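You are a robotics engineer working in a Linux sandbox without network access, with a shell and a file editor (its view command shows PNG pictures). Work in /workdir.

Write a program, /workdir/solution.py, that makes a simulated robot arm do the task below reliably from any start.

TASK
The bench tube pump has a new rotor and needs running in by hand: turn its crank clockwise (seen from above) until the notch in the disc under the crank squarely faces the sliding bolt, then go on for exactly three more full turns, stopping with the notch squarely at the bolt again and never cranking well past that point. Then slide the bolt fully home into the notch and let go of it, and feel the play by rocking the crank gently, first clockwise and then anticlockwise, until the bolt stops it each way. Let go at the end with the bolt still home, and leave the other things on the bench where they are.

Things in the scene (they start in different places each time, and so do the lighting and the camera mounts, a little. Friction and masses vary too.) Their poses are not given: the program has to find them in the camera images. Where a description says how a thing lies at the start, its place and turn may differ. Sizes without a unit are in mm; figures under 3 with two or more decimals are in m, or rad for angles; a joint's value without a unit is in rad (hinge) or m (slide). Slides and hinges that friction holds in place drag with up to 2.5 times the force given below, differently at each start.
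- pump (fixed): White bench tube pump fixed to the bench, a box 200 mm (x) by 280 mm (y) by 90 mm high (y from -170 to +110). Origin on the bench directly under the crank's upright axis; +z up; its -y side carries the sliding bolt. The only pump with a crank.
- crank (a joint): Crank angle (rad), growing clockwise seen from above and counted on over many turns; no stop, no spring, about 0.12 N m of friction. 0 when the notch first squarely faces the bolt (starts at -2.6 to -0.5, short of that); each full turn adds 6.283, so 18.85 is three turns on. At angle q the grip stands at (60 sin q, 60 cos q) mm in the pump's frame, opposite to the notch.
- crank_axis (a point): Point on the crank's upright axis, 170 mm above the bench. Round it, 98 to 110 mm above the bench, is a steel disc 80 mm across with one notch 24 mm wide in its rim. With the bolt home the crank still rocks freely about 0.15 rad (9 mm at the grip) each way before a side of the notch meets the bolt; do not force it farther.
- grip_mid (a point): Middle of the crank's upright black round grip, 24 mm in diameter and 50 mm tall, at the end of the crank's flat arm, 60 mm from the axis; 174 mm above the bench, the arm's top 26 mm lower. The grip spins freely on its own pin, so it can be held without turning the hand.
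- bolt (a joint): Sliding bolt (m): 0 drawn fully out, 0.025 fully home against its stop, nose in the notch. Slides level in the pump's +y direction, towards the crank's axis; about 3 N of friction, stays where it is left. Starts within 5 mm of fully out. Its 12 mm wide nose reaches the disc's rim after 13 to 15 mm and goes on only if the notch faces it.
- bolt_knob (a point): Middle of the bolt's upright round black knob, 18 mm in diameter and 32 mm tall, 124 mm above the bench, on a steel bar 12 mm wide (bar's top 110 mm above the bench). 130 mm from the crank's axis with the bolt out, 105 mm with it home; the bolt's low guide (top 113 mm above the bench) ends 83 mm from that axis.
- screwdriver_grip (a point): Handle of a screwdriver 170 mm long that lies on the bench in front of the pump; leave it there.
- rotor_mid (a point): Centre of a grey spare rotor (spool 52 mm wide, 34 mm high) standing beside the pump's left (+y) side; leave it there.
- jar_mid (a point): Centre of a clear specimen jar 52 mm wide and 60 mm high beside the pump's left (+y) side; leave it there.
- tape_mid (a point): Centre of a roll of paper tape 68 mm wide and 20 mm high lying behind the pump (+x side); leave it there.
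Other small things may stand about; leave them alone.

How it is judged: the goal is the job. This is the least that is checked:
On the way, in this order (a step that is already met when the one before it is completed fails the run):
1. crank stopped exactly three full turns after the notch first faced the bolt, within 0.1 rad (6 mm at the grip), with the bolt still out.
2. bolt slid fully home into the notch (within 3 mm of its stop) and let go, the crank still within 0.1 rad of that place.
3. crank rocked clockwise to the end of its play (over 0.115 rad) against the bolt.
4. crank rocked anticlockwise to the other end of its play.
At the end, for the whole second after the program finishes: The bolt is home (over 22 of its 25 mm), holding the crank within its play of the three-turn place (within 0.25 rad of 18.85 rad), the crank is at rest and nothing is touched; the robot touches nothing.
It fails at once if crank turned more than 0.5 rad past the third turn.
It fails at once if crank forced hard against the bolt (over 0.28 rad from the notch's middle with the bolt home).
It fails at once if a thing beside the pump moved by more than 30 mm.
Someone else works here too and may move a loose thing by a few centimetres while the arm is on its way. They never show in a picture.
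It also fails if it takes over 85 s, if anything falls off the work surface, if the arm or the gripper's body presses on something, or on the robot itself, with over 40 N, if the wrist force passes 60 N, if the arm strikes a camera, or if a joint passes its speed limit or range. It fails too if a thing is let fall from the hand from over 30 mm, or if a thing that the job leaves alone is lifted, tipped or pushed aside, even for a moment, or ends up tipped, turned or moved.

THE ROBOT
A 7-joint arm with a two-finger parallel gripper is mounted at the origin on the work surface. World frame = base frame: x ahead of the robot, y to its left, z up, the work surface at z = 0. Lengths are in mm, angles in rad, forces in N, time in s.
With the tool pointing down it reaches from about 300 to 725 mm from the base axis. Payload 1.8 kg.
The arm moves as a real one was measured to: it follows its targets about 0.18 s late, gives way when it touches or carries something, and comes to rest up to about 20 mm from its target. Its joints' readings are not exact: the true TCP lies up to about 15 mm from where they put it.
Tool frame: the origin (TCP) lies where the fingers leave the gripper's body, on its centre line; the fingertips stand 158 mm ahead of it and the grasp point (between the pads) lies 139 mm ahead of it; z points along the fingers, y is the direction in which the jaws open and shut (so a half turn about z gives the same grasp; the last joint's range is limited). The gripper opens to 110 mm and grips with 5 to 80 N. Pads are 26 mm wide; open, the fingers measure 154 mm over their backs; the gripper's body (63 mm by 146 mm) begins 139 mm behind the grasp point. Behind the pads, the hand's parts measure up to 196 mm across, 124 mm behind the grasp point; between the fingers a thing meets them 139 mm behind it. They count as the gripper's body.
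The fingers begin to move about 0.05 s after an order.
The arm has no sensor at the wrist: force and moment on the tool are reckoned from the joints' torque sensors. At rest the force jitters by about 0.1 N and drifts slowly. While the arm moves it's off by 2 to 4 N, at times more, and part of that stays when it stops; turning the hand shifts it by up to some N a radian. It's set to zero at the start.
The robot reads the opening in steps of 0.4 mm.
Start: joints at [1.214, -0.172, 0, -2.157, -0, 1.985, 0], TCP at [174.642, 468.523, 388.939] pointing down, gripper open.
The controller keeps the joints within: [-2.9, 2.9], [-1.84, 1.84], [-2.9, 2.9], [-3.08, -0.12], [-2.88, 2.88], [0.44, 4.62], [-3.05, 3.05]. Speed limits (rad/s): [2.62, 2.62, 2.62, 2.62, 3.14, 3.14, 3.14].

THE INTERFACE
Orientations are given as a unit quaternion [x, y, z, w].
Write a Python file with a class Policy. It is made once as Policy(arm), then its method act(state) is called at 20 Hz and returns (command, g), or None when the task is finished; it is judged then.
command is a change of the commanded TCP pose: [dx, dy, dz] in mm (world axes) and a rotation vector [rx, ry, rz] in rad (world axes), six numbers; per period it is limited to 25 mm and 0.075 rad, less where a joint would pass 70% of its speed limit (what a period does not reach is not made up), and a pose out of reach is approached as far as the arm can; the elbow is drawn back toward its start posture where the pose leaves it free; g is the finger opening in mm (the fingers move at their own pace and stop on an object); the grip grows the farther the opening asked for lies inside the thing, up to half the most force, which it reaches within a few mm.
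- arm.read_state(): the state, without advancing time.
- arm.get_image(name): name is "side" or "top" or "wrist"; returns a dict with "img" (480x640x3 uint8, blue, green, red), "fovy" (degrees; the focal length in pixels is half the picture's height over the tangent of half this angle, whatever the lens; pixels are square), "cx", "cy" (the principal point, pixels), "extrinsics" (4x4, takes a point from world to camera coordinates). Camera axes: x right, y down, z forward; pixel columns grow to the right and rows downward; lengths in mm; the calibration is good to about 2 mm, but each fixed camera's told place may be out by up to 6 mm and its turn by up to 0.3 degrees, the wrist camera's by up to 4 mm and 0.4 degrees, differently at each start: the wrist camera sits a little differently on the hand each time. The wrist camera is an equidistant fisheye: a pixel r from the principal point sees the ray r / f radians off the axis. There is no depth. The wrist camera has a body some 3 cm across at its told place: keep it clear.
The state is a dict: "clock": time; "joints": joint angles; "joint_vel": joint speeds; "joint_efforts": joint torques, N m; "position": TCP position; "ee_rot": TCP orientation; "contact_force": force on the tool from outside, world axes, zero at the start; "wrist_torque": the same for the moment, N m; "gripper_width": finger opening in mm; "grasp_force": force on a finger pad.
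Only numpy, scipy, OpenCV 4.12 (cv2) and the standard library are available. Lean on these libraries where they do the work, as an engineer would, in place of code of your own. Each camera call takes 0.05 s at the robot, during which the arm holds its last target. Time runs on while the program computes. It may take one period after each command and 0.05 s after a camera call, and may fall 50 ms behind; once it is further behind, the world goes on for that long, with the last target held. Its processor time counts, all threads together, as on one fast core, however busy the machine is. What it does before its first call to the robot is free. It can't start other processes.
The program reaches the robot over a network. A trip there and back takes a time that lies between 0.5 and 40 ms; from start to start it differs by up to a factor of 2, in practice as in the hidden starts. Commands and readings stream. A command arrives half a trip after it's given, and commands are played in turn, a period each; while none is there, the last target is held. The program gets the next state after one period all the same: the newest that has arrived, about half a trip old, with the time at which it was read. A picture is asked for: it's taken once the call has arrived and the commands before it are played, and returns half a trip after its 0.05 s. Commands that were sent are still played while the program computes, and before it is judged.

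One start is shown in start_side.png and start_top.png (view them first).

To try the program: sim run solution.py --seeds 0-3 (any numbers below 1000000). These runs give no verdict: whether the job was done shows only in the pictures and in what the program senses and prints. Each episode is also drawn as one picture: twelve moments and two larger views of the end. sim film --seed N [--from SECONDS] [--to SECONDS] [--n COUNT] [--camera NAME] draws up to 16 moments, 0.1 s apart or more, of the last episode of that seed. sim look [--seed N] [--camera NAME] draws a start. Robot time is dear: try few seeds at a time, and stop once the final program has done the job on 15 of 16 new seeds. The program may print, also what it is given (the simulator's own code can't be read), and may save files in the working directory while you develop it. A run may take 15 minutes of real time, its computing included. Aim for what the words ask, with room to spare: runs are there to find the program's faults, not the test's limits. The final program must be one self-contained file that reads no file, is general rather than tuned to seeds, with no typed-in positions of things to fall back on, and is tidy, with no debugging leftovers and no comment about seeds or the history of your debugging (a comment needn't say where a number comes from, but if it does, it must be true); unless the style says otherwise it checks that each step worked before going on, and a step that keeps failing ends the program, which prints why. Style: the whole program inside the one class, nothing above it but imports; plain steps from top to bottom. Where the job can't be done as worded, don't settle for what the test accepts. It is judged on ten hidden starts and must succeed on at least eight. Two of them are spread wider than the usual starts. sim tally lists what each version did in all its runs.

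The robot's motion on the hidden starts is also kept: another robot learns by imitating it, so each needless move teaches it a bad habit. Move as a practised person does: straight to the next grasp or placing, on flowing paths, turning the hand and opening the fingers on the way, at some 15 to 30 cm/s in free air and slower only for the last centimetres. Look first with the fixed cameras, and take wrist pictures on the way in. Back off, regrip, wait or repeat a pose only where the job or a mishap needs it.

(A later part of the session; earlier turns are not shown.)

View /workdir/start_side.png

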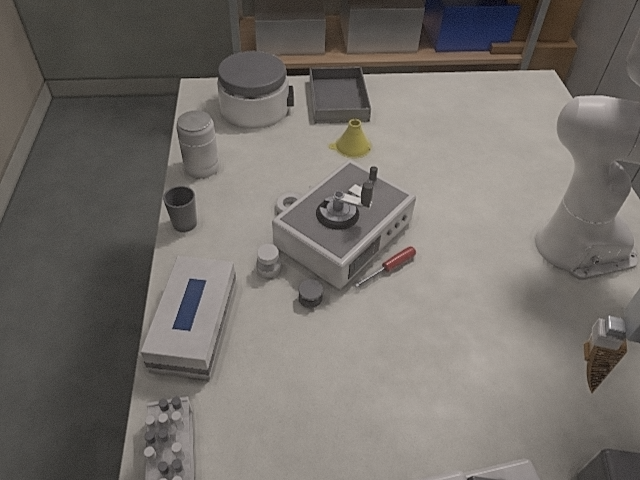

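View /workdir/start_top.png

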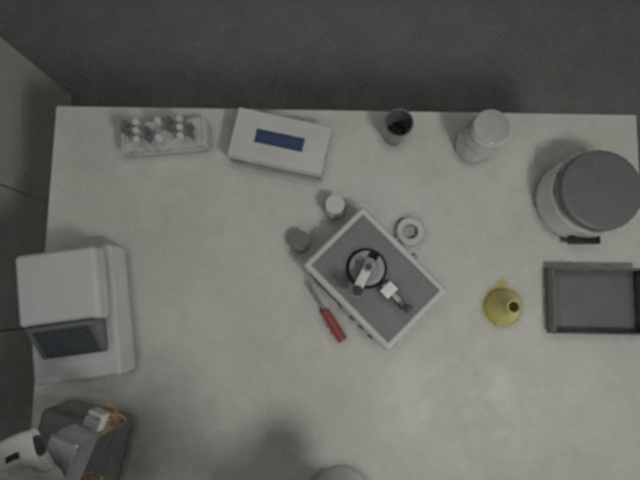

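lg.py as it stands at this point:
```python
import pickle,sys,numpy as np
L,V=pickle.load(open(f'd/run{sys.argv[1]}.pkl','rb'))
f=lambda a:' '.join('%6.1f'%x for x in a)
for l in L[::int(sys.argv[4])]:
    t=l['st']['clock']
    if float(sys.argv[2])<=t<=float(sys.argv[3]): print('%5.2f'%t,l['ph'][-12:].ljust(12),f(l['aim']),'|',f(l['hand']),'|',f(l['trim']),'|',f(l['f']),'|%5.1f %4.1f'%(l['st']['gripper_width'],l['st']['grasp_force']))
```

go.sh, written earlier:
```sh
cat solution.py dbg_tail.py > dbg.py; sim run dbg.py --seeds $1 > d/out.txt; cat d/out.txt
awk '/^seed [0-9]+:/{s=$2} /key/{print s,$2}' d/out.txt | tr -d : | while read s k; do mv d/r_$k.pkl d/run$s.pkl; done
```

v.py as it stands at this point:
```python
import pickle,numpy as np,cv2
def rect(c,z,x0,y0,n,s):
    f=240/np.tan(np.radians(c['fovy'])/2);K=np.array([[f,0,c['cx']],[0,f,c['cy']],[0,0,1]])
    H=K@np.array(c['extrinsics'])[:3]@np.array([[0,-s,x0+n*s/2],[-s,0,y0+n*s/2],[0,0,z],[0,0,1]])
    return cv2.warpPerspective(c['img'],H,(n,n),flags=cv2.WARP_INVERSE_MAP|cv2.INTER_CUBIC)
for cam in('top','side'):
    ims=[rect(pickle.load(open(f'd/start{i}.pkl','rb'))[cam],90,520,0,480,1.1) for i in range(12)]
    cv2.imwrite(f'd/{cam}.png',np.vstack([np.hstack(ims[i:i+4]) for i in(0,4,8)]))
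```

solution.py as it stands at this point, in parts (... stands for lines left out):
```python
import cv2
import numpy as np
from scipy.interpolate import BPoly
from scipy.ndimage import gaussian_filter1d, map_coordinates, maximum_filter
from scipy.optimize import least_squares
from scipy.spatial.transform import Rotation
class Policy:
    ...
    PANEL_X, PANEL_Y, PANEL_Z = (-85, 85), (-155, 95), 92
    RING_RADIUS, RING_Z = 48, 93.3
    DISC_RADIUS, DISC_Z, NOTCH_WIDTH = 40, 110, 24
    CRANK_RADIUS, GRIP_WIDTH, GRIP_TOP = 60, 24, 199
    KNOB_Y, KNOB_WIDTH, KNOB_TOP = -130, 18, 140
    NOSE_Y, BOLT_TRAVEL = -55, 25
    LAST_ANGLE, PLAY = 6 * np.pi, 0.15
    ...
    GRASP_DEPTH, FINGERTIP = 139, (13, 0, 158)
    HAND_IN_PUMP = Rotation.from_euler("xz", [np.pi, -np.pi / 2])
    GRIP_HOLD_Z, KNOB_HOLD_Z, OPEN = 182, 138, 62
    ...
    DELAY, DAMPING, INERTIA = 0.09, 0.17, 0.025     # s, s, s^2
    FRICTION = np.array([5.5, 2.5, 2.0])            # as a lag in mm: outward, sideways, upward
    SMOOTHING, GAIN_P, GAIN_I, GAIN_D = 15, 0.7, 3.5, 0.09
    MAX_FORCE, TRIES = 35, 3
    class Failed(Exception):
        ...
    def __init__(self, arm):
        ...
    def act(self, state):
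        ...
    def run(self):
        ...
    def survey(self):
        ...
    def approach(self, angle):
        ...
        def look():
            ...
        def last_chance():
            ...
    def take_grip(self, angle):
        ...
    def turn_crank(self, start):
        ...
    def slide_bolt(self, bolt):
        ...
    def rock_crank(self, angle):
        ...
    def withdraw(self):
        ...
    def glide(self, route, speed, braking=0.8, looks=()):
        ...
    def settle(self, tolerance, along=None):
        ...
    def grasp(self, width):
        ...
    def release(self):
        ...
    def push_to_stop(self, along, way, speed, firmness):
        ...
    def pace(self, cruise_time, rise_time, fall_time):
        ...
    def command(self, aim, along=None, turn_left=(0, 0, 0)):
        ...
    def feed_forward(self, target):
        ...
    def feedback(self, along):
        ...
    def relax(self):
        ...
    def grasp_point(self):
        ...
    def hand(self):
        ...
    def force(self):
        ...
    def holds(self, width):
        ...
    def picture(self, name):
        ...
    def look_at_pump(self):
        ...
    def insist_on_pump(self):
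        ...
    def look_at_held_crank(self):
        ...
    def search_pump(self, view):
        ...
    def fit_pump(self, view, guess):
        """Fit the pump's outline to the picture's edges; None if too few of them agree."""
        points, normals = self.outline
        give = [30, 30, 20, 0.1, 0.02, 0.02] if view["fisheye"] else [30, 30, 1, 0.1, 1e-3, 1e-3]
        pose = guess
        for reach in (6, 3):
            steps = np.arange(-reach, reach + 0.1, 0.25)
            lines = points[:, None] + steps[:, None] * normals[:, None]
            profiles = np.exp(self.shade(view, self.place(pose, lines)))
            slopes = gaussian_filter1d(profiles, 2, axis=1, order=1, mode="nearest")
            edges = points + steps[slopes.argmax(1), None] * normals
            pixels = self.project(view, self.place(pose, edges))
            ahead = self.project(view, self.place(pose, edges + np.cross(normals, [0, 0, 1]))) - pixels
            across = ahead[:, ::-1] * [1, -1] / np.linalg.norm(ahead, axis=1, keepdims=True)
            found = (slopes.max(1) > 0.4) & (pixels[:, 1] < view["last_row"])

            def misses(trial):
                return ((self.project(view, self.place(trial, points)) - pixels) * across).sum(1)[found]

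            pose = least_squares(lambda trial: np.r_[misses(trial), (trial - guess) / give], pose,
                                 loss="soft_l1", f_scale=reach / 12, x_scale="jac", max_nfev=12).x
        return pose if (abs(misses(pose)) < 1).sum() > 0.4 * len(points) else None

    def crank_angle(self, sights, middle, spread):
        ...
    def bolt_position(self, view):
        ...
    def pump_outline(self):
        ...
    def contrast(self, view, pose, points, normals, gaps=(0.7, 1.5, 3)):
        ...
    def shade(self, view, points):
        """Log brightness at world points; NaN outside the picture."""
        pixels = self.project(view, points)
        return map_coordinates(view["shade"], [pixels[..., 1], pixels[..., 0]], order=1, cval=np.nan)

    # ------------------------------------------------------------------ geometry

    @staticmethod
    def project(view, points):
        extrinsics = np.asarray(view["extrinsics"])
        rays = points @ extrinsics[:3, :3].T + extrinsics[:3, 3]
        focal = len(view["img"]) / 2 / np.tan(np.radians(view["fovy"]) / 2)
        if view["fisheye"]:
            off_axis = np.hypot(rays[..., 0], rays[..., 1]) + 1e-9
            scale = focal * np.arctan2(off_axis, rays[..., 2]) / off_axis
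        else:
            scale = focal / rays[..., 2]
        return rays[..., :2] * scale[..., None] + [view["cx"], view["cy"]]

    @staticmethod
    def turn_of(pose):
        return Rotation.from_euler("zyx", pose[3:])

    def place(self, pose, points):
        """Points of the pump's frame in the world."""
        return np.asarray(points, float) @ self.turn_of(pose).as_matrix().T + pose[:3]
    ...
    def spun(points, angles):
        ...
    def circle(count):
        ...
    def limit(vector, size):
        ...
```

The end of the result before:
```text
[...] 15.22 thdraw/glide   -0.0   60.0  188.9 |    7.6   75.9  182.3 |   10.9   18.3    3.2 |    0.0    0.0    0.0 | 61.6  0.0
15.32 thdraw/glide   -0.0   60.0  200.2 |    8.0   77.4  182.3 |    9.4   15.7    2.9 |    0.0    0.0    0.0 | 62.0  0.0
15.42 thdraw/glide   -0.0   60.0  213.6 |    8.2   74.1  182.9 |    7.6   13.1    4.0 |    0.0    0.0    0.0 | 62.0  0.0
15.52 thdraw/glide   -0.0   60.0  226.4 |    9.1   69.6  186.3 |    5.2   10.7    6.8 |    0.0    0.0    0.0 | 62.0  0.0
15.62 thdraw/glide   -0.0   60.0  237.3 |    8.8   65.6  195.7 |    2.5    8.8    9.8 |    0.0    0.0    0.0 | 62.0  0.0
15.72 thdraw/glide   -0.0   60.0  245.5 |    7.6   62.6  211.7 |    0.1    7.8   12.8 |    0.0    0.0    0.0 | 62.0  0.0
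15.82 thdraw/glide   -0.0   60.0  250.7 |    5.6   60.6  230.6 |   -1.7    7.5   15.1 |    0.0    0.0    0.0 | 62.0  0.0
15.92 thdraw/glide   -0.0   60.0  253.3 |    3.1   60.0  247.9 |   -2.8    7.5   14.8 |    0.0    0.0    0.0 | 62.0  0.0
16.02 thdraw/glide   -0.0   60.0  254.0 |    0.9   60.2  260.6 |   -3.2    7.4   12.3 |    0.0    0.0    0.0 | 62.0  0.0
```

```bash
cd /workdir; python3 - <<'E'
s=open('solution.py').read()
s=s.replace('''(slopes.max(1) > 0.4) & (pixels[:, 1] < view["last_row"])''','slopes.max(1) > 0.4')
s=s.replace('''    @staticmethod
    def spun(''','''    def in_pump(self, point):
        """A point of the world in the pump's frame."""
        return self.turn_of(self.pump).inv().apply(point - self.pump[:3])

    def grip_at(self, angle):
        radius = self.CRANK_RADIUS
        return np.array([radius * np.sin(angle), radius * np.cos(angle), self.GRIP_HOLD_Z])

    @staticmethod
    def spun(''')
open('solution.py','w').write(s)
E
cat > t4.py <<'E'
from solution import *
import pickle,time
np.set_printoptions(precision=2,suppress=True,linewidth=200)
class A:
    def read_state(s): return d['st']
    def get_image(s,n): return d[n]
for i in range(12):
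    d=pickle.load(open(f'd/start{i}.pkl','rb')); p=Policy(A()); t=time.process_time(); q=p.survey(); t=time.process_time()-t
    top,side=p.picture('top'),p.picture('side'); sp=p.fit_pump(side,p.pump)
    print(i,p.pump,'%.3f'%q,'%.3f %.3f'%(p.crank_angle([(top,p.pump)],-1.7,1.7),p.crank_angle([(side,sp)],-1.7,1.7)),sp-p.pump,round(t,2),p.finger_row)
E
python3 t4.py && bash go.sh 0-1 && python3 lg.py 1 0 7 3 && python3 lg.py 1 13 30 2
```

```text
0 [669.67 -39.17  -0.09  -0.43  -0.    -0.  ] -0.875 -0.910 -0.855 [-6.08  4.95 -0.14  0.    0.    0.  ] 0.08 252
1 [537.26  35.45  -1.65   0.34  -0.     0.  ] -1.935 -1.955 -1.910 [ 2.94 -6.9   0.24 -0.    0.   -0.  ] 0.07 252
2 [623.89 -10.34   1.75  -0.08  -0.    -0.  ] -1.385 -1.370 -1.410 [ 2.63  6.07 -1.64  0.    0.   -0.  ] 0.07 252
3 [573.59 -85.82   1.38   0.22  -0.    -0.  ] -2.385 -2.390 -2.385 [-0.89  9.23  5.21 -0.   -0.   -0.  ] 0.07 252
4 [575.58 -25.33  -3.25  -0.35  -0.     0.  ] -1.300 -1.315 -1.280 [ 5.37  2.53  0.08  0.01  0.   -0.  ] 0.07 252
5 [490.12 149.22  -0.42  -0.12  -0.     0.  ] -2.480 -2.495 -2.470 [ 1.09  0.34 -0.65  0.01  0.    0.  ] 0.07 252
6 [643.68 -25.24   1.02  -0.32  -0.    -0.  ] -0.520 -0.530 -2.785 [ 2.05  9.19  3.33 -0.   -0.   -0.  ] 0.08 252
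7 [467.06 146.36  -0.46   0.09   0.     0.  ] -1.960 -1.975 -1.950 [ 3.54  5.81  2.34  0.    0.   -0.  ] 0.07 252
8 [434.04 240.42   0.08   0.7    0.     0.  ] -0.750 -0.770 -0.725 [-2.76 -1.18  4.95  0.    0.   -0.  ] 0.07 252
9 [496.67 -63.64   0.06   0.02  -0.    -0.  ] -1.105 -1.090 -1.140 [-2.41  6.43 -1.13  0.01 -0.   -0.  ] 0.07 252
10 [654.43 -48.07  -0.89  -0.38  -0.    -0.  ] -1.520 -1.540 -1.505 [-1.21  8.57  0.13  0.01  0.   -0.  ] 0.08 252
11 [608.44 -33.9   -0.07  -0.92  -0.     0.  ] -2.280 -2.290 -2.245 [ 9.75 -1.11  0.26  0.    0.   -0.  ] 0.07 252
seed 0: ran (28.88 s)
  peaks (forces smoothed over 0.04 s; joint_speed as a share of its limit): {'wrist_N': 10.28, 'joint_speed': 0.39}
  printed:
    0.00 top [694.6  15.4 179.9] [-24.6  -0.   -0. ] q -0.875 hand [-661.2  255.4  245.5] bias 0.0
    12.85 wrist [695.2   6.9 185.3] [-24.9  -1.3  -1.3] q -0.585 hand [-35.6  55.7 181.5] bias 0.0
    15.53 wrist [694.7   7.  184.7] [-24.9  -1.2  -1.3] q 0.055 hand [  2.6  68.  181.3] bias 1.0
    16.62 wrist [694.6   7.2 184.6] [-24.9  -1.2  -1.4] q 0.015 hand [  0.9  68.  181.5] bias 0.3
    bolt 9.75
    bolt 24.75
    21.85 wrist [694.9   6.9 184.2] [-24.9  -1.1  -1.5] q 0.020 hand [ -1.5  52.5 181.4] bias 0.1
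    23.88 wrist [695.    6.7 184.3] [-24.9  -1.3  -1.5] q 0.150 hand [ 11.1  58.3 181.2] bias 0.1
    26.22 wrist [694.5   7.7 184.6] [-24.9  -1.2  -1.4] q -0.140 hand [ -9.4  58.1 181.2] bias 0.1
    key 424140
seed 1: ran (28.55 s)
  peaks (forces smoothed over 0.04 s; joint_speed as a share of its limit): {'wrist_N': 14.14, 'joint_speed': 0.26}
  printed:
    0.00 top [517.3  92.1 178.3] [19.4 -0.   0. ] q -1.935 hand [-198.7  528.4  247. ] bias 0.0
    13.03 wrist [529.6  78.9 182.8] [18.9 -1.1 -0.8] q -0.370 hand [-28.5  60.  182.1] bias 0.0
    15.68 wrist [529.3  78.7 182.6] [18.9 -0.9 -0.8] q 0.060 hand [  2.9  65.6 182.1] bias -3.1
    16.13 wrist [529.3  78.6 182.7] [18.9 -0.9 -0.8] q 0.005 hand [  0.9  65.7 182. ] bias -3.8
    bolt 9.5
    bolt 24.75
    21.68 wrist [529.1  78.3 181.8] [18.9 -1.1 -1. ] q 0.005 hand [ -5.8  53.8 179.8] bias -3.7
    23.87 wrist [529.8  78.8 182.4] [18.9 -1.  -0.9] q 0.145 hand [ 10.7  58.2 184. ] bias -3.7
    25.86 wrist [529.1  78.7 182.6] [18.9 -0.9 -0.8] q -0.140 hand [ -9.4  58.3 183.8] bias -3.7
    key 649406
seed 0 drawn, picture: /workdir/pics/film_20_0.png
seed 1 drawn, picture: /workdir/pics/film_20_1.png
2 run
 0.00 proach/glide -198.7  528.4  247.0 | -198.7  528.4  247.0 |    0.0    0.0    0.0    0.0    0.0    0.0    0.0 |    0.0    0.0    0.0 |110.4  0.0
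 0.40 proach/glide -194.4  511.8  249.8 | -198.7  528.4  247.0 |    0.3   -1.1    0.2    0.0    0.6   -2.3    0.4 |    0.0    0.0    0.0 |110.4  0.0
 0.55 proach/glide -186.3  480.7  255.0 | -195.6  523.2  246.8 |    0.5   -3.8    0.9    0.0   -0.2   -6.2    2.2 |    0.0    0.0    0.0 |110.4  0.0
 0.70 proach/glide -176.4  442.2  261.4 | -181.7  493.8  249.6 |   -2.1   -5.6    2.6    0.0   -7.9   -0.5    3.3 |    0.0    0.0    0.0 |110.4  0.0
 0.85 proach/glide -166.3  403.5  267.8 | -170.8  451.3  260.1 |   -7.5   -2.6    2.9    0.0   -9.9    7.5   -1.5 |    0.0    0.0    0.0 |110.4  0.0
 1.00 proach/glide -156.3  364.8  274.1 | -171.9  422.9  270.2 |   -9.1   -1.4    0.5    0.0    1.1   -1.9   -5.3 |    0.0    0.0    0.0 |110.4  0.0
 1.15 proach/glide -146.2  326.0  280.1 | -165.0  389.1  272.4 |   -6.8   -4.9   -1.1    0.0    4.1   -6.7   -1.2 |    0.0    0.0    0.0 |110.4  0.0
 1.30 proach/glide -136.1  287.2  285.9 | -147.1  337.5  274.8 |   -7.4   -4.2   -0.2    0.0   -3.7    6.2    2.6 |    0.0    0.0    0.0 |110.4  0.0
 1.45 proach/glide -126.1  248.3  291.3 | -139.8  298.5  283.7 |   -8.9    0.1    0.3    0.0   -1.0    6.4   -0.4 |    0.0    0.0    0.0 |110.4  0.0
 1.60 proach/glide -116.0  209.4  296.0 | -135.8  272.8  292.0 |   -6.9   -1.3   -1.1    0.0    5.2   -6.7   -3.2 |    0.0    0.0    0.0 |110.4  0.0
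 1.75 proach/glide -105.8  170.4  299.9 | -123.4  227.7  292.8 |   -5.0   -3.6   -1.6    0.0    2.8   -0.6    0.9 |    0.0    0.0    0.0 |110.4  0.0
 1.90 proach/glide  -95.7  131.3  302.4 | -112.1  179.1  293.4 |   -3.9    0.1    0.5    0.0    1.7    9.0    4.6 |    0.0    0.0    0.0 |110.4  0.0
 2.05 proach/glide  -85.5   92.1  302.7 |  -99.5  150.5  301.3 |   -3.9    1.8    1.4    0.0   -0.8   -1.4   -0.2 |    0.0    0.0    0.0 |110.4  0.0
 2.20 proach/glide  -75.4   53.2  299.0 |  -89.6  118.0  304.3 |   -4.5   -2.1    0.3    0.0   -0.5   -8.1   -2.0 |    0.0    0.0    0.0 |110.4  0.0
 2.44 proach/glide  -61.6    0.1  275.5 |  -87.1   54.3  289.5 |    2.2   -1.9    2.5    0.0   11.4   -0.2    3.8 |    0.0    0.0    0.0 |110.4  0.0
 2.59 proach/glide  -57.6  -15.6  248.4 |  -74.8   28.0  286.5 |    8.1   -6.6    2.6    0.0    8.8  -11.7   -3.4 |    0.0    0.0    0.0 |110.4  0.0
 2.83 proach/glide  -56.2  -21.0  210.8 |  -52.2  -25.4  247.9 |    3.5   -2.6   -3.5    0.0   -5.8   11.7   -4.1 |    0.0    0.0    0.0 |110.4  0.0
 2.98 proach/glide  -56.1  -21.3  195.8 |  -53.2  -33.0  215.9 |    1.2    4.8   -2.7    0.0   -3.4   13.7    4.9 |    0.0    0.0    0.0 |110.4  0.0
 3.13 proach/glide  -56.1  -21.4  187.0 |  -55.2  -17.4  197.9 |    0.4    5.9    0.6    0.0   -1.0   -3.5    5.4 |    0.0    0.0    0.0 |110.4  0.0
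 3.28 proach/glide  -56.1  -21.4  183.0 |  -55.0  -16.6  195.2 |   -0.1    2.5    0.3    0.0   -1.1   -4.7   -3.6 |    0.0    0.0    0.0 |110.4  0.0
 3.43 proach/glide  -56.1  -21.4  182.0 |  -57.6  -29.6  189.6 |    0.0    4.8   -2.4    0.0    1.5    8.3   -4.3 |    0.0    0.0    0.0 |110.4  0.0
 3.58 grasp/settle  -56.1  -21.4  182.0 |  -60.3  -23.6  179.0 |    2.0    8.0   -1.7    0.0    4.2    2.3    3.8 |    0.0    0.0    0.0 |110.4  0.0
 3.73 grasp/settle  -56.1  -21.4  182.0 |  -56.5  -11.6  178.4 |    3.0    4.4    0.6    0.0    0.4   -9.8    3.7 |    0.0    0.0    0.0 |110.4  0.0
 3.88 e_grip/grasp  -56.1  -21.4  182.0 |  -55.5  -19.9  181.8 |    2.6    1.5    1.2    0.0   -0.5   -1.5    0.2 |    0.0    0.0    0.0 |110.4  0.0
 4.03 e_grip/grasp  -56.1  -21.4  182.0 |  -59.0  -29.2  181.9 |    3.7    4.5    1.3    0.0    2.9    7.8    0.1 |   -1.9   -1.3   -1.6 | 98.7  0.0
 4.18 e_grip/grasp  -56.1  -21.4  182.0 |  -55.4  -20.0  182.2 |    4.3    6.2    1.3    0.0   -0.7   -1.4   -0.2 |    0.0   -1.2   -1.4 | 40.8  0.0
 4.33 turn_crank    -56.2  -21.0  182.0 |  -57.5  -15.1  181.9 |    4.3    6.2    1.3   -2.3    1.5   -6.3    0.1 |   -2.0    1.8    0.0 | 21.2 40.0
 4.48 turn_crank    -57.4  -17.4  182.0 |  -57.5  -15.2  181.9 |    4.3    6.2    1.3   -5.6    1.4   -5.9    0.1 |   -1.8    2.5   -1.1 | 21.2 40.0
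 4.63 turn_crank    -59.6   -7.0  182.0 |  -57.5  -15.0  182.0 |    4.3    6.2    1.3   -8.1    0.5   -3.7   -0.0 |   -2.1   -0.2   -3.0 | 21.2 40.0
 4.78 turn_crank    -59.1   10.5  182.0 |  -57.4  -14.4  181.9 |    4.3    6.2    1.3   -7.7   -1.2    3.3    0.1 |   -2.7   -5.6   -0.9 | 21.2 40.0
 4.93 turn_crank    -51.5   30.9  182.0 |  -58.3  -10.2  182.0 |    4.3    6.2    1.3   -2.3   -0.8   13.4    0.0 |   -7.8  -10.7    3.0 | 21.2 40.0
 5.08 turn_crank    -36.6   47.6  182.0 |  -60.5    9.2  182.3 |    4.3    6.2    1.3    5.2    6.3   12.6   -0.3 |  -10.4   -7.3    3.1 | 21.2 40.0
 5.23 turn_crank    -16.6   57.7  182.0 |  -52.6   38.3  182.8 |    4.3    6.2    1.3   10.0   10.0    1.3   -0.8 |   -3.2   -2.9   -3.3 | 21.2 40.0
 5.38 turn_crank      5.7   59.7  182.0 |  -33.6   57.9  183.0 |    4.3    6.2    1.3   12.7    8.4   -5.5   -1.0 |   -7.1   -1.0    0.5 | 21.2 40.0
 5.53 turn_crank     27.1   53.5  182.0 |  -10.2   66.8  183.1 |    4.3    6.2    1.3   15.0    6.0   -8.8   -1.1 |   -5.6    1.6    0.1 | 21.2 39.9
 5.68 turn_crank     44.9   39.9  182.0 |   15.4   65.3  182.9 |    4.3    6.2    1.3   17.3    1.9   -9.8   -0.9 |   -6.4    0.8    0.9 | 21.2 39.9
 5.83 turn_crank     56.3   20.7  182.0 |   38.9   52.2  182.5 |    4.3    6.2    1.3   18.9   -2.5   -6.9   -0.5 |   -5.2    2.5    1.0 | 21.2 40.0
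 5.98 turn_crank     60.0   -1.4  182.0 |   54.3   30.7  182.0 |    4.3    6.2    1.3   19.2   -3.8   -1.9    0.0 |   -8.6    3.3    1.8 | 21.2 40.0
 6.13 turn_crank     55.3  -23.3  182.0 |   59.0    6.7  181.6 |    4.3    6.2    1.3   18.4   -1.5    1.6    0.4 |   -6.4    5.4    1.5 | 21.2 40.0
 6.28 turn_crank     42.9  -41.9  182.0 |   55.3  -14.1  181.3 |    4.3    6.2    1.3   17.7    1.2    0.7    0.7 |   -7.1    8.1    1.5 | 21.2 40.0
 6.43 turn_crank     24.6  -54.7  182.0 |   46.7  -29.9  181.1 |    4.3    6.2    1.3   18.2    1.1   -3.2    0.9 |   -1.3    9.0    1.8 | 21.2 40.0
 6.58 turn_crank      2.8  -59.9  182.0 |   31.4  -44.2  181.0 |    4.3    6.2    1.3   19.3    0.9   -4.1    1.0 |    2.2    8.0    0.9 | 21.2 40.0
 6.73 turn_crank    -19.3  -56.8  182.0 |   12.3  -52.3  181.0 |    4.3    6.2    1.3   19.7    0.0   -4.5    1.0 |    4.0    4.5   -1.3 | 21.2 40.0
 6.88 turn_crank    -38.8  -45.8  182.0 |   -5.8  -53.4  181.1 |    4.3    6.2    1.3   21.1   -3.5   -3.9    0.9 |    6.8    0.5   -2.3 | 21.2 40.0
13.03 turn_crank     -9.8   59.2  182.0 |  -25.3   60.0  182.1 |    4.3    6.2    1.3   11.5    2.0   -7.9   -1.1 |   -6.5   -1.7    3.6 | 21.2 40.0
13.23 turn_crank     -2.7   59.9  182.0 |  -10.3   64.6  182.1 |    4.3    6.2    1.3   10.1   -0.8   -7.1   -0.5 |   -6.0    1.4    3.7 | 21.2 40.0
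13.33 turn_crank     -1.0   60.0  182.0 |   -6.4   65.4  182.1 |    4.3    6.2    1.3    9.7   -0.4   -6.3   -0.2 |   -4.5   -1.7    1.1 | 21.2 40.0
13.43 turn_crank     -0.2   60.0  182.0 |   -3.2   65.5  182.1 |    4.3    6.2    1.3    9.4   -0.5   -5.8   -0.1 |   -4.8   -0.3    2.7 | 21.2 40.0
13.53 turn_crank     -0.0   60.0  182.0 |    0.3   65.6  182.0 |    4.3    6.2    1.3    8.8   -2.1   -5.7   -0.1 |   -4.2   -0.1    2.7 | 21.2 40.0
13.63 turn_crank     -0.0   60.0  182.0 |    2.8   65.4  182.0 |    4.3    6.2    1.3    7.8   -3.5   -5.5   -0.0 |   -4.4    0.0    2.4 | 21.2 40.0
13.73 crank/settle   -0.0   60.0  182.0 |    3.3   65.4  182.0 |    4.3    6.2    1.3    6.5   -3.5   -5.4    0.0 |   -4.2    0.6    2.2 | 21.2 40.0
13.83 crank/settle   -0.0   60.0  182.0 |    3.3   65.4  182.0 |    4.3    6.2    1.3    5.4   -3.3   -5.4    0.0 |   -3.8    0.7    2.0 | 21.2 40.0
13.93 crank/settle   -0.0   60.0  182.0 |    3.3   65.4  182.0 |    4.3    6.2    1.3    4.2   -3.3   -5.4    0.0 |   -3.9    0.8    1.7 | 21.2 40.0
14.03 crank/settle   -0.0   60.0  182.0 |    3.2   65.4  182.0 |    4.3    6.2    1.3    3.1   -3.3   -5.4    0.0 |   -3.7    0.9    1.7 | 21.2 40.0
14.13 crank/settle   -0.0   60.0  182.0 |    3.2   65.4  182.0 |    4.3    6.2    1.3    1.9   -3.2   -5.4    0.0 |   -3.7    0.9    1.6 | 21.2 40.0
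14.23 crank/settle   -0.0   60.0  182.0 |    3.2   65.4  182.0 |    4.3    6.2    1.3    0.8   -3.2   -5.4    0.0 |   -3.4    1.0    1.6 | 21.2 40.0
14.33 crank/settle   -0.0   60.0  182.0 |    3.2   65.4  182.0 |    4.3    6.2    1.3   -0.3   -3.2   -5.4    0.0 |   -3.5    1.0    1.6 | 21.2 40.0
14.43 crank/settle   -0.0   60.0  182.0 |    3.2   65.4  182.0 |    4.3    6.2    1.3   -1.5   -3.2   -5.4    0.0 |   -3.4    1.1    1.6 | 21.2 40.0
14.53 crank/settle   -0.0   60.0  182.0 |    3.2   65.4  182.0 |    4.3    6.2    1.3   -2.6   -3.2   -5.4    0.0 |   -3.3    1.2    2.0 | 21.2 40.0
14.63 crank/settle   -0.0   60.0  182.0 |    3.1   65.4  182.0 |    4.3    6.2    1.3   -3.7   -3.1   -5.4    0.0 |   -2.3    1.2    1.4 | 21.2 40.0
14.73 crank/settle   -0.0   60.0  182.0 |    3.1   65.4  182.0 |    4.3    6.2    1.3   -4.8   -3.1   -5.4    0.0 |   -1.5    1.2    1.1 | 21.2 40.0
14.83 crank/settle   -0.0   60.0  182.0 |    3.0   65.4  182.0 |    4.3    6.2    1.3   -5.8   -3.0   -5.4    0.0 |   -0.7    1.1    0.5 | 21.2 40.0
14.93 crank/settle   -0.0   60.0  182.0 |    2.9   65.4  182.0 |    4.3    6.2    1.3   -6.8   -2.9   -5.4    0.0 |   -0.0    1.3    0.2 | 21.2 40.0
15.03 crank/settle   -0.0   60.0  182.0 |    2.9   65.4  182.0 |    4.3    6.2    1.3   -7.8   -2.9   -5.4    0.0 |    0.8    1.0   -0.4 | 21.2 40.0
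15.13 crank/settle   -0.0   60.0  182.0 |    2.8   65.4  182.0 |    4.3    6.2    1.3   -8.8   -2.8   -5.4    0.0 |    1.4    0.8   -0.6 | 21.2 40.0
15.23 crank/settle   -0.0   60.0  182.0 |    2.7   65.4  182.0 |    4.3    6.2    1.3   -9.8   -2.7   -5.4    0.0 |    2.2    0.8   -1.3 | 21.2 40.0
15.33 crank/settle   -0.0   60.0  182.0 |    2.7   65.4  181.9 |    4.3    6.2    1.3  -10.8   -2.7   -5.4    0.1 |    2.5    0.8   -1.6 | 21.2 40.0
15.43 crank/settle   -0.0   60.0  182.0 |    2.7   65.4  181.9 |    4.3    6.2    1.3  -11.7   -2.7   -5.4    0.1 |    3.0    0.7   -1.3 | 21.2 40.0
15.53 crank/settle   -0.0   60.0  182.0 |    2.6   65.4  181.9 |    4.3    6.2    1.3  -12.6   -2.6   -5.4    0.1 |    3.3    0.6   -1.8 | 21.2 40.0
15.63 crank/settle   -0.0   60.0  182.0 |    2.6   65.4  181.9 |    4.3    6.2    1.3  -13.5   -2.6   -5.4    0.1 |    3.3    0.4   -2.2 | 21.2 40.0
15.83 crank/settle   -0.0   60.0  182.0 |    3.5   65.6  182.1 |    4.3    6.2    1.3  -15.5   -2.9   -5.5   -0.0 |    3.6    0.9   -2.5 | 21.2 40.0
15.93 crank/settle   -0.0   60.0  182.0 |    3.5   65.6  182.1 |    4.3    6.2    1.3  -16.6   -3.2   -5.5   -0.1 |    4.2    1.3   -1.9 | 21.2 40.0
16.03 crank/settle   -0.0   60.0  182.0 |    2.4   65.7  182.1 |    4.3    6.2    1.3  -17.5   -2.3   -5.7   -0.1 |    2.8    0.5   -1.7 | 21.2 40.0
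16.13 bolt/release    0.8   65.7  182.0 |    0.8   65.7  182.0 |    4.3    6.2    1.3    0.0    0.0    0.0    0.0 |    0.0    0.0    0.0 | 21.2 40.0
16.32 bolt/release    0.8   65.7  182.0 |   -0.1   65.8  182.0 |    4.3    6.2    1.3    0.0    0.9   -0.0   -0.0 |    0.0    0.0    0.0 | 21.2 40.0
16.43 bolt/release    0.8   65.7  182.0 |    0.3   66.1  182.1 |    4.3    6.2    1.3    0.0    0.5   -0.4   -0.0 |    0.0    0.0    0.0 | 21.9 15.4
16.52 e_bolt/glide    0.8   65.1  182.3 |    0.6   66.7  181.9 |    4.4    6.0    1.3    0.0    0.2   -1.0    0.1 |    0.0    0.0    0.0 | 49.5  0.0
16.62 e_bolt/glide    0.7   61.2  184.2 |    0.7   68.3  181.4 |    4.4    5.2    1.5    0.0    0.0   -2.7    0.7 |    0.0    0.0    0.0 | 60.5  0.0
16.73 e_bolt/glide    0.6   51.9  188.3 |    0.9   68.4  181.3 |    4.4    3.9    1.9    0.0   -0.1   -4.1    1.3 |    0.0    0.0    0.0 | 62.0  0.0
16.82 e_bolt/glide    0.5   37.0  193.8 |    2.4   63.5  183.4 |    4.0    2.6    2.4    0.0   -1.7   -3.4    1.2 |    0.0    0.0    0.0 | 62.0  0.0
< truncated 45 characters >4.6   52.4  188.7 |    2.7    2.0    2.4    0.0   -4.0   -1.0   -0.4 |    0.0    0.0    0.0 | 62.0  0.0
17.02 e_bolt/glide    0.3   -1.2  203.1 |    5.8   35.8  195.5 |    1.0    2.4    1.7    0.0   -5.2    1.9   -2.5 |    0.0    0.0    0.0 | 62.0  0.0
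17.12 e_bolt/glide    0.2  -21.0  205.5 |    4.9   16.7  200.8 |   -0.7    3.7    0.7    0.0   -4.5    4.0   -2.9 |    0.0    0.0    0.0 | 62.0  0.0
17.23 e_bolt/glide    0.1  -41.0  205.8 |    2.6   -1.3  202.8 |   -1.7    5.0    0.1    0.0   -2.3    3.3   -1.0 |    0.0    0.0    0.0 | 62.0  0.0
17.32 e_bolt/glide    0.1  -60.9  203.7 |    0.6  -17.4  203.0 |   -2.0    5.3    0.4    0.0   -0.4   -0.2    1.2 |    0.0    0.0    0.0 | 62.0  0.0
17.43 e_bolt/glide    0.0  -80.1  198.4 |    0.0  -34.2  203.5 |   -2.0    4.3    0.9    0.0    0.1   -3.2    1.3 |    0.0    0.0    0.0 | 62.0  0.0
17.52 e_bolt/glide    0.0  -97.3  188.9 |    0.5  -54.8  203.6 |   -2.1    3.4    0.8    0.0   -0.4   -2.3   -0.7 |    0.0    0.0    0.0 | 62.0  0.0
17.62 e_bolt/glide    0.0 -109.8  176.0 |   -1.7  -77.2  199.2 |   -1.8    3.5    0.4    0.0    1.7    1.2   -1.4 |    0.0    0.0    0.0 | 62.0  0.0
17.73 e_bolt/glide    0.0 -116.6  162.6 |   -6.8  -95.8  188.5 |    0.2    4.4    0.3    0.0    6.8    3.1    0.5 |    0.0    0.0    0.0 | 62.0  0.0
17.82 e_bolt/glide    0.0 -119.4  151.4 |   -8.2 -107.0  174.0 |    3.1    5.2    1.3    0.0    8.2    1.6    3.5 |    0.0    0.0    0.0 | 62.0  0.0
17.93 e_bolt/glide    0.0 -120.3  143.8 |   -4.7 -110.4  160.6 |    5.1    4.6    2.9    0.0    4.7   -2.9    4.7 |    0.0    0.0    0.0 | 62.0  0.0
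18.02 e_bolt/glide    0.0 -120.5  139.7 |   -0.2 -112.0  151.5 |    5.6    2.8    4.2    0.0    0.2   -5.6    3.1 |    0.0    0.0    0.0 | 62.0  0.0
18.12 e_bolt/glide    0.0 -120.5  138.2 |    1.5 -115.7  146.6 |    5.1    1.2    4.4    0.0   -1.5   -3.7    0.0 |    0.0    0.0    0.0 | 62.0  0.0
18.23 e_bolt/glide    0.0 -120.5  138.0 |   -0.3 -121.2  144.1 |    5.0    1.2    3.8    0.0    0.3    1.1   -2.3 |    0.0    0.0    0.0 | 62.0  0.0
18.32 grasp/settle    0.0 -120.5  138.0 |   -1.9 -125.0  143.0 |    5.6    2.6    2.6    0.0    1.9    4.6   -3.7 |    0.0    0.0    0.0 | 62.0  0.0
18.43 grasp/settle    0.0 -120.5  138.0 |   -0.7 -124.0  142.2 |    6.0    4.0    1.3    0.0    0.7    3.5   -3.8 |    0.0    0.0    0.0 | 62.0  0.0
18.52 grasp/settle    0.0 -120.5  138.0 |    2.0 -119.9  140.8 |    5.5    4.2    0.2    0.0   -2.0   -0.6   -2.6 |    0.0    0.0    0.0 | 62.0  0.0
18.62 grasp/settle    0.0 -120.5  138.0 |    3.0 -117.6  139.1 |    4.5    3.3   -0.3    0.0   -3.0   -2.9   -1.1 |    0.0    0.0    0.0 | 62.0  0.0
18.73 e_bolt/grasp    0.0 -120.5  138.0 |    1.6 -119.0  138.1 |    3.8    2.5   -0.4    0.0   -1.6   -1.5   -0.1 |    0.0    0.0    0.0 | 62.0  0.0
18.82 e_bolt/grasp    0.0 -120.5  138.0 |   -0.2 -122.2  138.0 |    3.7    2.9   -0.4    0.0    0.2    1.7   -0.0 |    0.2    0.3    0.5 | 61.6  0.0
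18.93 e_bolt/grasp    0.0 -120.5  138.0 |   -0.8 -123.3  138.0 |    3.9    3.3   -0.4    0.0    0.8    2.8    0.0 |   -0.7   -0.6    1.0 | 32.9  0.0
19.02 push_to_stop   -0.7 -120.9  137.9 |   -0.7 -122.4  137.9 |    3.9    3.3   -0.4    0.0    0.0    0.0    0.0 |   -5.3   -1.5    5.7 | 14.4 40.5
19.12 push_to_stop   -0.7 -117.9  137.9 |   -0.8 -122.5  137.9 |    3.9    3.3   -0.4    0.1    0.1    0.4   -0.0 |   -3.8   -0.1    4.7 | 14.4 40.5
19.23 push_to_stop   -0.7 -114.9  137.9 |   -0.8 -122.2  137.9 |    3.9    3.3   -0.4    0.5    0.1    1.6   -0.0 |   -3.3   -3.3    4.2 | 14.4 40.5
19.32 push_to_stop   -0.7 -111.9  137.9 |   -0.9 -122.1  137.9 |    3.9    3.3   -0.4    1.7    0.2    3.9   -0.0 |   -2.6   -5.4    3.4 | 14.4 40.5
19.43 push_to_stop   -0.7 -110.6  137.9 |   -0.9 -121.1  137.9 |    3.9    3.3   -0.4    3.5    0.2    5.7   -0.0 |   -2.4   -5.9    3.2 | 14.4 40.5
19.52 push_to_stop   -0.7 -107.7  137.9 |   -0.9 -117.7  137.9 |    3.9    3.3   -0.4    5.4    0.2    4.9   -0.1 |   -3.1   -5.8    2.5 | 14.4 40.5
19.62 push_to_stop   -0.7 -104.7  137.9 |   -0.9 -113.7  138.0 |    3.9    3.3   -0.4    6.6    0.2    3.0   -0.1 |   -3.2   -4.1    3.4 | 14.4 40.5
19.73 push_to_stop   -0.7 -101.7  137.9 |   -0.9 -109.9  138.1 |    3.9    3.3   -0.4    7.3    0.2    1.8   -0.2 |   -4.0   -3.5    2.6 | 14.4 40.5
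19.82 push_to_stop   -0.7  -98.7  137.9 |   -0.9 -106.5  138.1 |    3.9    3.3   -0.4    7.8    0.2    1.4   -0.2 |   -3.9   -4.8    2.9 | 14.4 40.5
19.93 push_to_stop   -0.7  -95.7  137.9 |   -0.8 -103.5  138.1 |    3.9    3.3   -0.4    8.3    0.2    1.3   -0.3 |   -3.2   -4.6    2.7 | 14.4 40.5
20.02 bolt/release   -0.8 -100.4  138.2 |   -0.8 -100.4  138.2 |    3.9    3.3   -0.4    0.0    0.0    0.0    0.0 |    0.0    0.0    0.0 | 14.4 40.5
20.12 bolt/release   -0.8 -100.4  138.2 |   -0.8  -99.0  138.2 |    3.9    3.3   -0.4    0.0   -0.1   -1.4    0.0 |    0.0    0.0    0.0 | 14.4 40.5
20.23 bolt/release   -0.8 -100.4  138.2 |   -1.0  -99.5  138.2 |    3.9    3.3   -0.4    0.0    0.2   -0.9   -0.1 |    0.0    0.0    0.0 | 15.1 22.2
20.32 e_bolt/glide   -0.8 -100.4  138.3 |   -1.0  -99.6  138.2 |    3.9    3.2   -0.4    0.0    0.2   -0.8    0.0 |    0.0    0.0    0.0 | 43.5  0.0
20.43 e_bolt/glide   -0.8 -100.5  140.4 |   -1.0  -99.6  138.2 |    4.0    2.9   -0.4    0.0    0.2   -0.8    0.0 |    0.0    0.0    0.0 | 59.7  0.0
20.52 e_bolt/glide   -0.7 -100.4  147.5 |   -1.0  -99.6  138.2 |    4.0    2.6   -0.3    0.0    0.2   -0.8    0.6 |    0.0    0.0    0.0 | 61.6  0.0
20.62 e_bolt/glide   -0.6  -98.8  160.5 |   -0.8 -100.0  138.5 |    4.1    2.4    0.5    0.0    0.0   -0.5    3.0 |    0.0    0.0    0.0 | 62.0  0.0
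20.73 e_bolt/glide   -0.4  -92.4  177.3 |    2.0 -101.6  142.1 |    3.4    2.7    2.4    0.0   -2.8    1.6    6.3 |    0.0    0.0    0.0 | 62.0  0.0
20.82 e_bolt/glide   -0.3  -79.2  192.1 |    4.5 -101.4  153.0 |    1.8    3.8    5.0    0.0   -5.1    3.6    7.1 |    0.0    0.0    0.0 | 62.0  0.0
20.93 e_bolt/glide   -0.2  -61.5  201.2 |    4.4  -94.7  171.3 |    0.0    5.1    6.5    0.0   -4.9    3.4    3.3 |    0.0    0.0    0.0 | 62.0  0.0
21.02 e_bolt/glide   -0.1  -42.0  205.3 |    3.9  -79.7  192.0 |   -1.5    5.6    5.8    0.0   -4.2    0.4   -4.0 |    0.0    0.0    0.0 | 62.0  0.0
21.12 e_bolt/glide   -0.0  -22.0  205.8 |    5.4  -59.9  206.1 |   -3.3    4.7    3.1    0.0   -5.6   -3.4   -8.5 |    0.0    0.0    0.0 | 62.0  0.0
21.23 e_bolt/glide   -0.0   -2.3  203.5 |    3.8  -39.2  207.7 |   -5.0    2.8    0.9    0.0   -3.9   -5.7   -5.0 |    0.0    0.0    0.0 | 62.0  0.0
21.32 e_bolt/glide   -0.0   16.1  199.5 |   -3.0  -21.4  201.3 |   -4.6    1.2    1.2    0.0    2.9   -4.1    3.0 |    0.0    0.0    0.0 | 62.0  0.0
21.43 e_bolt/glide   -0.0   31.9  194.6 |   -7.5   -6.7  196.0 |   -2.2    0.9    3.4    0.0    7.4    0.5    6.9 |    0.0    0.0    0.0 | 62.0  0.0
21.52 e_bolt/glide   -0.0   44.0  189.8 |   -4.6    8.5  195.6 |   -0.2    2.0    5.2    0.0    4.6    3.5    3.9 |    0.0    0.0    0.0 | 62.0  0.0
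21.62 e_bolt/glide   -0.0   52.4  185.9 |    0.1   26.4  196.2 |    0.1    2.7    5.3    0.0   -0.1    1.3   -1.0 |    0.0    0.0    0.0 | 62.0  0.0
21.82 e_bolt/glide   -0.0   59.4  182.3 |   -0.2   52.3  188.1 |    0.0    0.4    4.9    0.0    0.4   -4.2    0.0 |    0.0    0.0    0.0 | 62.0  0.0
21.92 e_bolt/glide   -0.0   60.0  182.0 |   -4.4   54.2  182.1 |    1.2    0.0    5.6    0.0    4.4    0.3    2.8 |    0.0    0.0    0.0 | 62.0  0.0
22.02 grasp/settle    0.0   60.0  182.0 |   -5.8   53.8  179.8 |    3.2    1.2    6.9    0.0    5.8    4.1    3.4 |    0.0    0.0    0.0 | 62.0  0.0
22.12 grasp/settle    0.0   60.0  182.0 |   -2.8   55.2  182.3 |    4.5    2.7    7.2    0.0    2.8    4.1    0.1 |    0.0    0.0    0.0 | 62.0  0.0
22.22 grasp/settle    0.0   60.0  182.0 |    1.2   59.1  185.4 |    4.4    3.3    6.3    0.0   -1.2    0.7   -3.3 |    0.0    0.0    0.0 | 62.0  0.0
22.32 grasp/settle    0.0   60.0  182.0 |    1.9   62.1  185.6 |    3.8    2.7    5.0    0.0   -1.9   -2.1   -3.6 |    0.0    0.0    0.0 | 62.0  0.0
22.42 grasp/settle    0.0   60.0  182.0 |    1.1   61.6  184.9 |    3.3    2.1    3.9    0.0   -1.1   -1.7   -2.9 |    0.0    0.0    0.0 | 62.0  0.0
22.52 e_grip/grasp    0.0   60.0  182.0 |    0.4   59.7  184.6 |    3.1    2.0    3.0    0.0   -0.4    0.3   -2.6 |   -0.1   -0.1    1.2 | 62.0  0.0
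22.62 e_grip/grasp    0.0   60.0  182.0 |    0.3   58.8  184.6 |    3.0    2.3    2.1    0.0   -0.3    1.2   -2.6 |   -0.2    0.9    1.2 | 50.3  0.0
22.72 push_to_stop    1.6   59.3  184.6 |    0.7   59.3  184.6 |    3.0    2.3    2.1    0.0    0.0    0.0    0.0 |    1.5    0.4   -1.7 | 21.5 29.3
22.82 push_to_stop    3.4   59.3  184.6 |    0.8   59.2  184.5 |    3.0    2.3    2.1   -0.0    0.0    0.1    0.1 |   -0.5    0.8    2.3 | 21.2 40.0
22.92 push_to_stop    5.2   59.3  184.6 |    0.9   59.2  184.6 |    3.0    2.3    2.1    0.2    0.9    0.1    0.0 |   -0.6    0.9    1.2 | 21.2 39.9
23.02 push_to_stop    7.0   59.3  184.6 |    1.0   59.3  184.6 |    3.0    2.3    2.1    0.8    2.2    0.1   -0.0 |   -2.6    1.1    2.2 | 21.2 39.9
23.12 push_to_stop    7.6   59.3  184.6 |    1.3   59.3  184.6 |    3.0    2.3    2.1    2.0    3.6    0.1   -0.0 |   -4.6    1.1    3.1 | 21.2 39.9
23.22 push_to_stop    8.6   59.3  184.6 |    2.3   59.3  184.6 |    3.0    2.3    2.1    3.4    4.1    0.1   -0.0 |   -3.7    0.4    2.6 | 21.2 39.9
23.32 push_to_stop   10.2   59.3  184.6 |    3.9   59.2  184.6 |    3.0    2.3    2.1    4.7    3.5    0.1   -0.0 |   -4.4    0.2    3.1 | 21.2 39.9
23.42 push_to_stop   11.9   59.3  184.6 |    5.7   59.1  184.6 |    3.0    2.3    2.1    5.8    2.9    0.2    0.0 |   -4.4   -0.1    2.4 | 21.2 39.9
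23.52 push_to_stop   13.7   59.3  184.6 |    8.1   58.9  184.6 |    3.0    2.3    2.1    6.5    1.9    0.4    0.0 |   -4.6    0.3    2.3 | 21.2 39.9
23.62 push_to_stop   15.5   59.3  184.6 |   10.9   58.6  184.6 |    3.0    2.3    2.1    6.9    0.8    0.8    0.0 |   -4.6    0.3    2.1 | 21.2 39.9
23.72 push_to_stop   17.3   59.3  184.6 |   11.3   58.5  184.6 |    3.0    2.3    2.1    7.5    2.1    0.9    0.1 |   -6.4    0.1    3.6 | 21.2 39.9
23.82 push_to_stop   17.7   59.3  184.6 |   11.4   58.5  184.6 |    3.0    2.3    2.1    8.7    3.8    0.9    0.0 |   -7.0   -0.3    2.6 | 21.2 40.0
24.01 push_to_stop    7.3   58.2  184.0 |   11.0   58.1  184.0 |    3.0    2.3    2.1    0.4   -0.9    0.1    0.0 |   -8.7    0.2    3.2 | 21.2 40.0
24.11 push_to_stop    5.5   58.2  184.0 |   10.8   58.0  183.9 |    3.0    2.3    2.1    1.0   -1.9    0.2    0.1 |   -7.9    0.8    3.1 | 21.2 40.0
24.21 push_to_stop    3.7   58.2  184.0 |   10.0   58.0  183.8 |    3.0    2.3    2.1    1.8   -2.6    0.2    0.1 |    0.4    1.7    0.7 | 21.2 40.0
24.31 push_to_stop    3.2   58.2  184.0 |    9.5   58.1  183.9 |    3.0    2.3    2.1    3.1   -3.8    0.1    0.1 |    1.9    1.8   -0.8 | 21.2 40.0
24.41 push_to_stop    2.9   58.2  184.0 |    9.2   58.2  183.9 |    3.0    2.3    2.1    4.7   -4.8   -0.0    0.1 |    3.5    2.4   -1.9 | 21.2 39.9
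24.51 push_to_stop    2.7   58.2  184.0 |    9.0   58.2  183.9 |    3.0    2.3    2.1    6.5   -5.5   -0.1    0.1 |    4.2    2.3   -1.9 | 21.2 39.9
24.61 push_to_stop    2.6   58.2  184.0 |    8.9   58.2  183.9 |    3.0    2.3    2.1    8.6   -5.8   -0.1    0.1 |    5.0    2.1   -1.8 | 21.2 39.9
24.71 push_to_stop    2.4   58.2  184.0 |    8.7   58.3  183.9 |    3.0    2.3    2.1   10.6   -5.9   -0.1    0.1 |    5.2    2.5   -1.4 | 21.2 39.9
24.81 push_to_stop    1.7   58.2  184.0 |    8.0   58.4  183.9 |    3.0    2.3    2.1   12.6   -5.4   -0.2    0.1 |    5.2    2.2   -1.2 | 21.2 39.9
24.91 push_to_stop    0.4   58.2  184.0 |    6.7   58.5  183.9 |    3.0    2.3    2.1   14.2   -4.4   -0.4    0.1 |    5.8    1.6   -1.1 | 21.2 39.9
25.01 push_to_stop   -1.4   58.2  184.0 |    4.6   58.8  183.9 |    3.0    2.3    2.1   15.4   -3.0   -0.6    0.0 |    6.6    1.8   -1.4 | 21.2 39.9
25.11 push_to_stop   -3.2   58.2  184.0 |    1.6   58.9  184.0 |    3.0    2.3    2.1   16.0   -1.1   -0.8    0.0 |    7.2    2.3   -1.3 | 21.2 39.9
25.21 push_to_stop   -5.0   58.2  184.0 |   -2.1   59.0  184.0 |    3.0    2.3    2.1   15.8    0.9   -0.8   -0.0 |    6.1    2.4   -0.1 | 21.2 39.9
25.31 push_to_stop   -6.8   58.2  184.0 |   -5.2   58.8  184.0 |    3.0    2.3    2.1   15.1    2.3   -0.7   -0.0 |    6.2    2.2   -0.9 | 21.2 39.9
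25.41 push_to_stop   -8.6   58.2  184.0 |   -7.0   58.7  184.0 |    3.0    2.3    2.1   14.2    2.4   -0.5   -0.0 |    5.1    1.7   -1.6 | 21.2 39.9
25.51 push_to_stop  -10.4   58.2  184.0 |   -8.0   58.6  184.0 |    3.0    2.3    2.1   13.6    1.5   -0.4   -0.0 |    5.7    2.0   -1.6 | 21.2 39.9
25.61 push_to_stop  -12.2   58.2  184.0 |   -8.8   58.5  184.0 |    3.0    2.3    2.1   13.4    0.6   -0.3   -0.0 |    6.0    1.6   -1.4 | 21.2 39.9
25.71 push_to_stop  -14.0   58.2  184.0 |   -9.8   58.3  184.0 |    3.0    2.3    2.1   13.3   -0.2   -0.1   -0.0 |    8.3    2.7   -2.9 | 21.2 39.9
25.81 push_to_stop  -15.8   58.2  184.0 |  -10.0   58.4  184.0 |    3.0    2.3    2.1   13.9   -1.9   -0.2   -0.0 |    8.5    2.3   -2.2 | 21.2 39.9
26.01 draw/release   -9.4   58.3  183.8 |   -9.7   58.3  183.8 |    3.0    2.4    2.1    0.0    0.3   -0.0    0.0 |    0.0    0.0    0.0 | 21.2 40.0
26.11 draw/release   -9.4   58.3  183.8 |   -9.6   58.4  183.8 |    3.0    2.4    2.1    0.0    0.3   -0.1   -0.1 |    0.0    0.0    0.0 | 21.2 40.0
26.21 thdraw/glide   -9.4   58.3  183.9 |   -8.4   58.3  183.7 |    2.9    2.4    2.1    0.0   -0.9    0.0    0.0 |    0.0    0.0    0.0 | 32.9  0.0
26.31 thdraw/glide   -9.4   58.3  186.6 |   -7.6   57.8  183.2 |    2.3    2.5    2.3    0.0   -1.8    0.5    0.6 |    0.0    0.0    0.0 | 57.5  0.0
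26.41 thdraw/glide   -9.4   58.3  195.0 |   -7.4   57.4  182.6 |    1.6    2.8    2.8    0.0   -1.9    0.9    1.9 |    0.0    0.0    0.0 | 61.6  0.0
26.51 thdraw/glide   -9.4   58.3  208.4 |   -8.4   57.6  184.1 |    1.2    3.1    4.0    0.0   -1.0    0.7    3.8 |    0.0    0.0    0.0 | 62.0  0.0
26.61 thdraw/glide   -9.4   58.3  222.9 |   -8.3   57.8  191.3 |    0.8    3.3    5.5    0.0   -1.0    0.5    4.4 |    0.0    0.0    0.0 | 62.0  0.0
26.71 thdraw/glide   -9.4   58.3  235.7 |   -6.8   57.8  205.7 |    0.1    3.4    6.3    0.0   -2.6    0.5    1.5 |    0.0    0.0    0.0 | 62.0  0.0
26.81 thdraw/glide   -9.4   58.3  245.3 |   -5.2   57.4  223.1 |   -1.2    3.7    5.7    0.0   -4.2    0.9   -2.8 |    0.0    0.0    0.0 | 62.0  0.0
26.91 thdraw/glide   -9.4   58.3  251.0 |   -5.6   57.2  236.5 |   -2.7    4.1    4.3    0.0   -3.8    1.1   -4.1 |    0.0    0.0    0.0 | 62.0  0.0
27.01 thdraw/glide   -9.4   58.3  253.4 |   -7.7   57.5  243.3 |   -3.5    4.4    3.6    0.0   -1.7    0.8   -1.2 |    0.0    0.0    0.0 | 62.0  0.0
27.11 thdraw/glide   -9.4   58.3  253.8 |   -9.2   57.9  246.1 |   -3.7    4.6    4.1    0.0   -0.2    0.4    2.4 |    0.0    0.0    0.0 | 62.0  0.0
```

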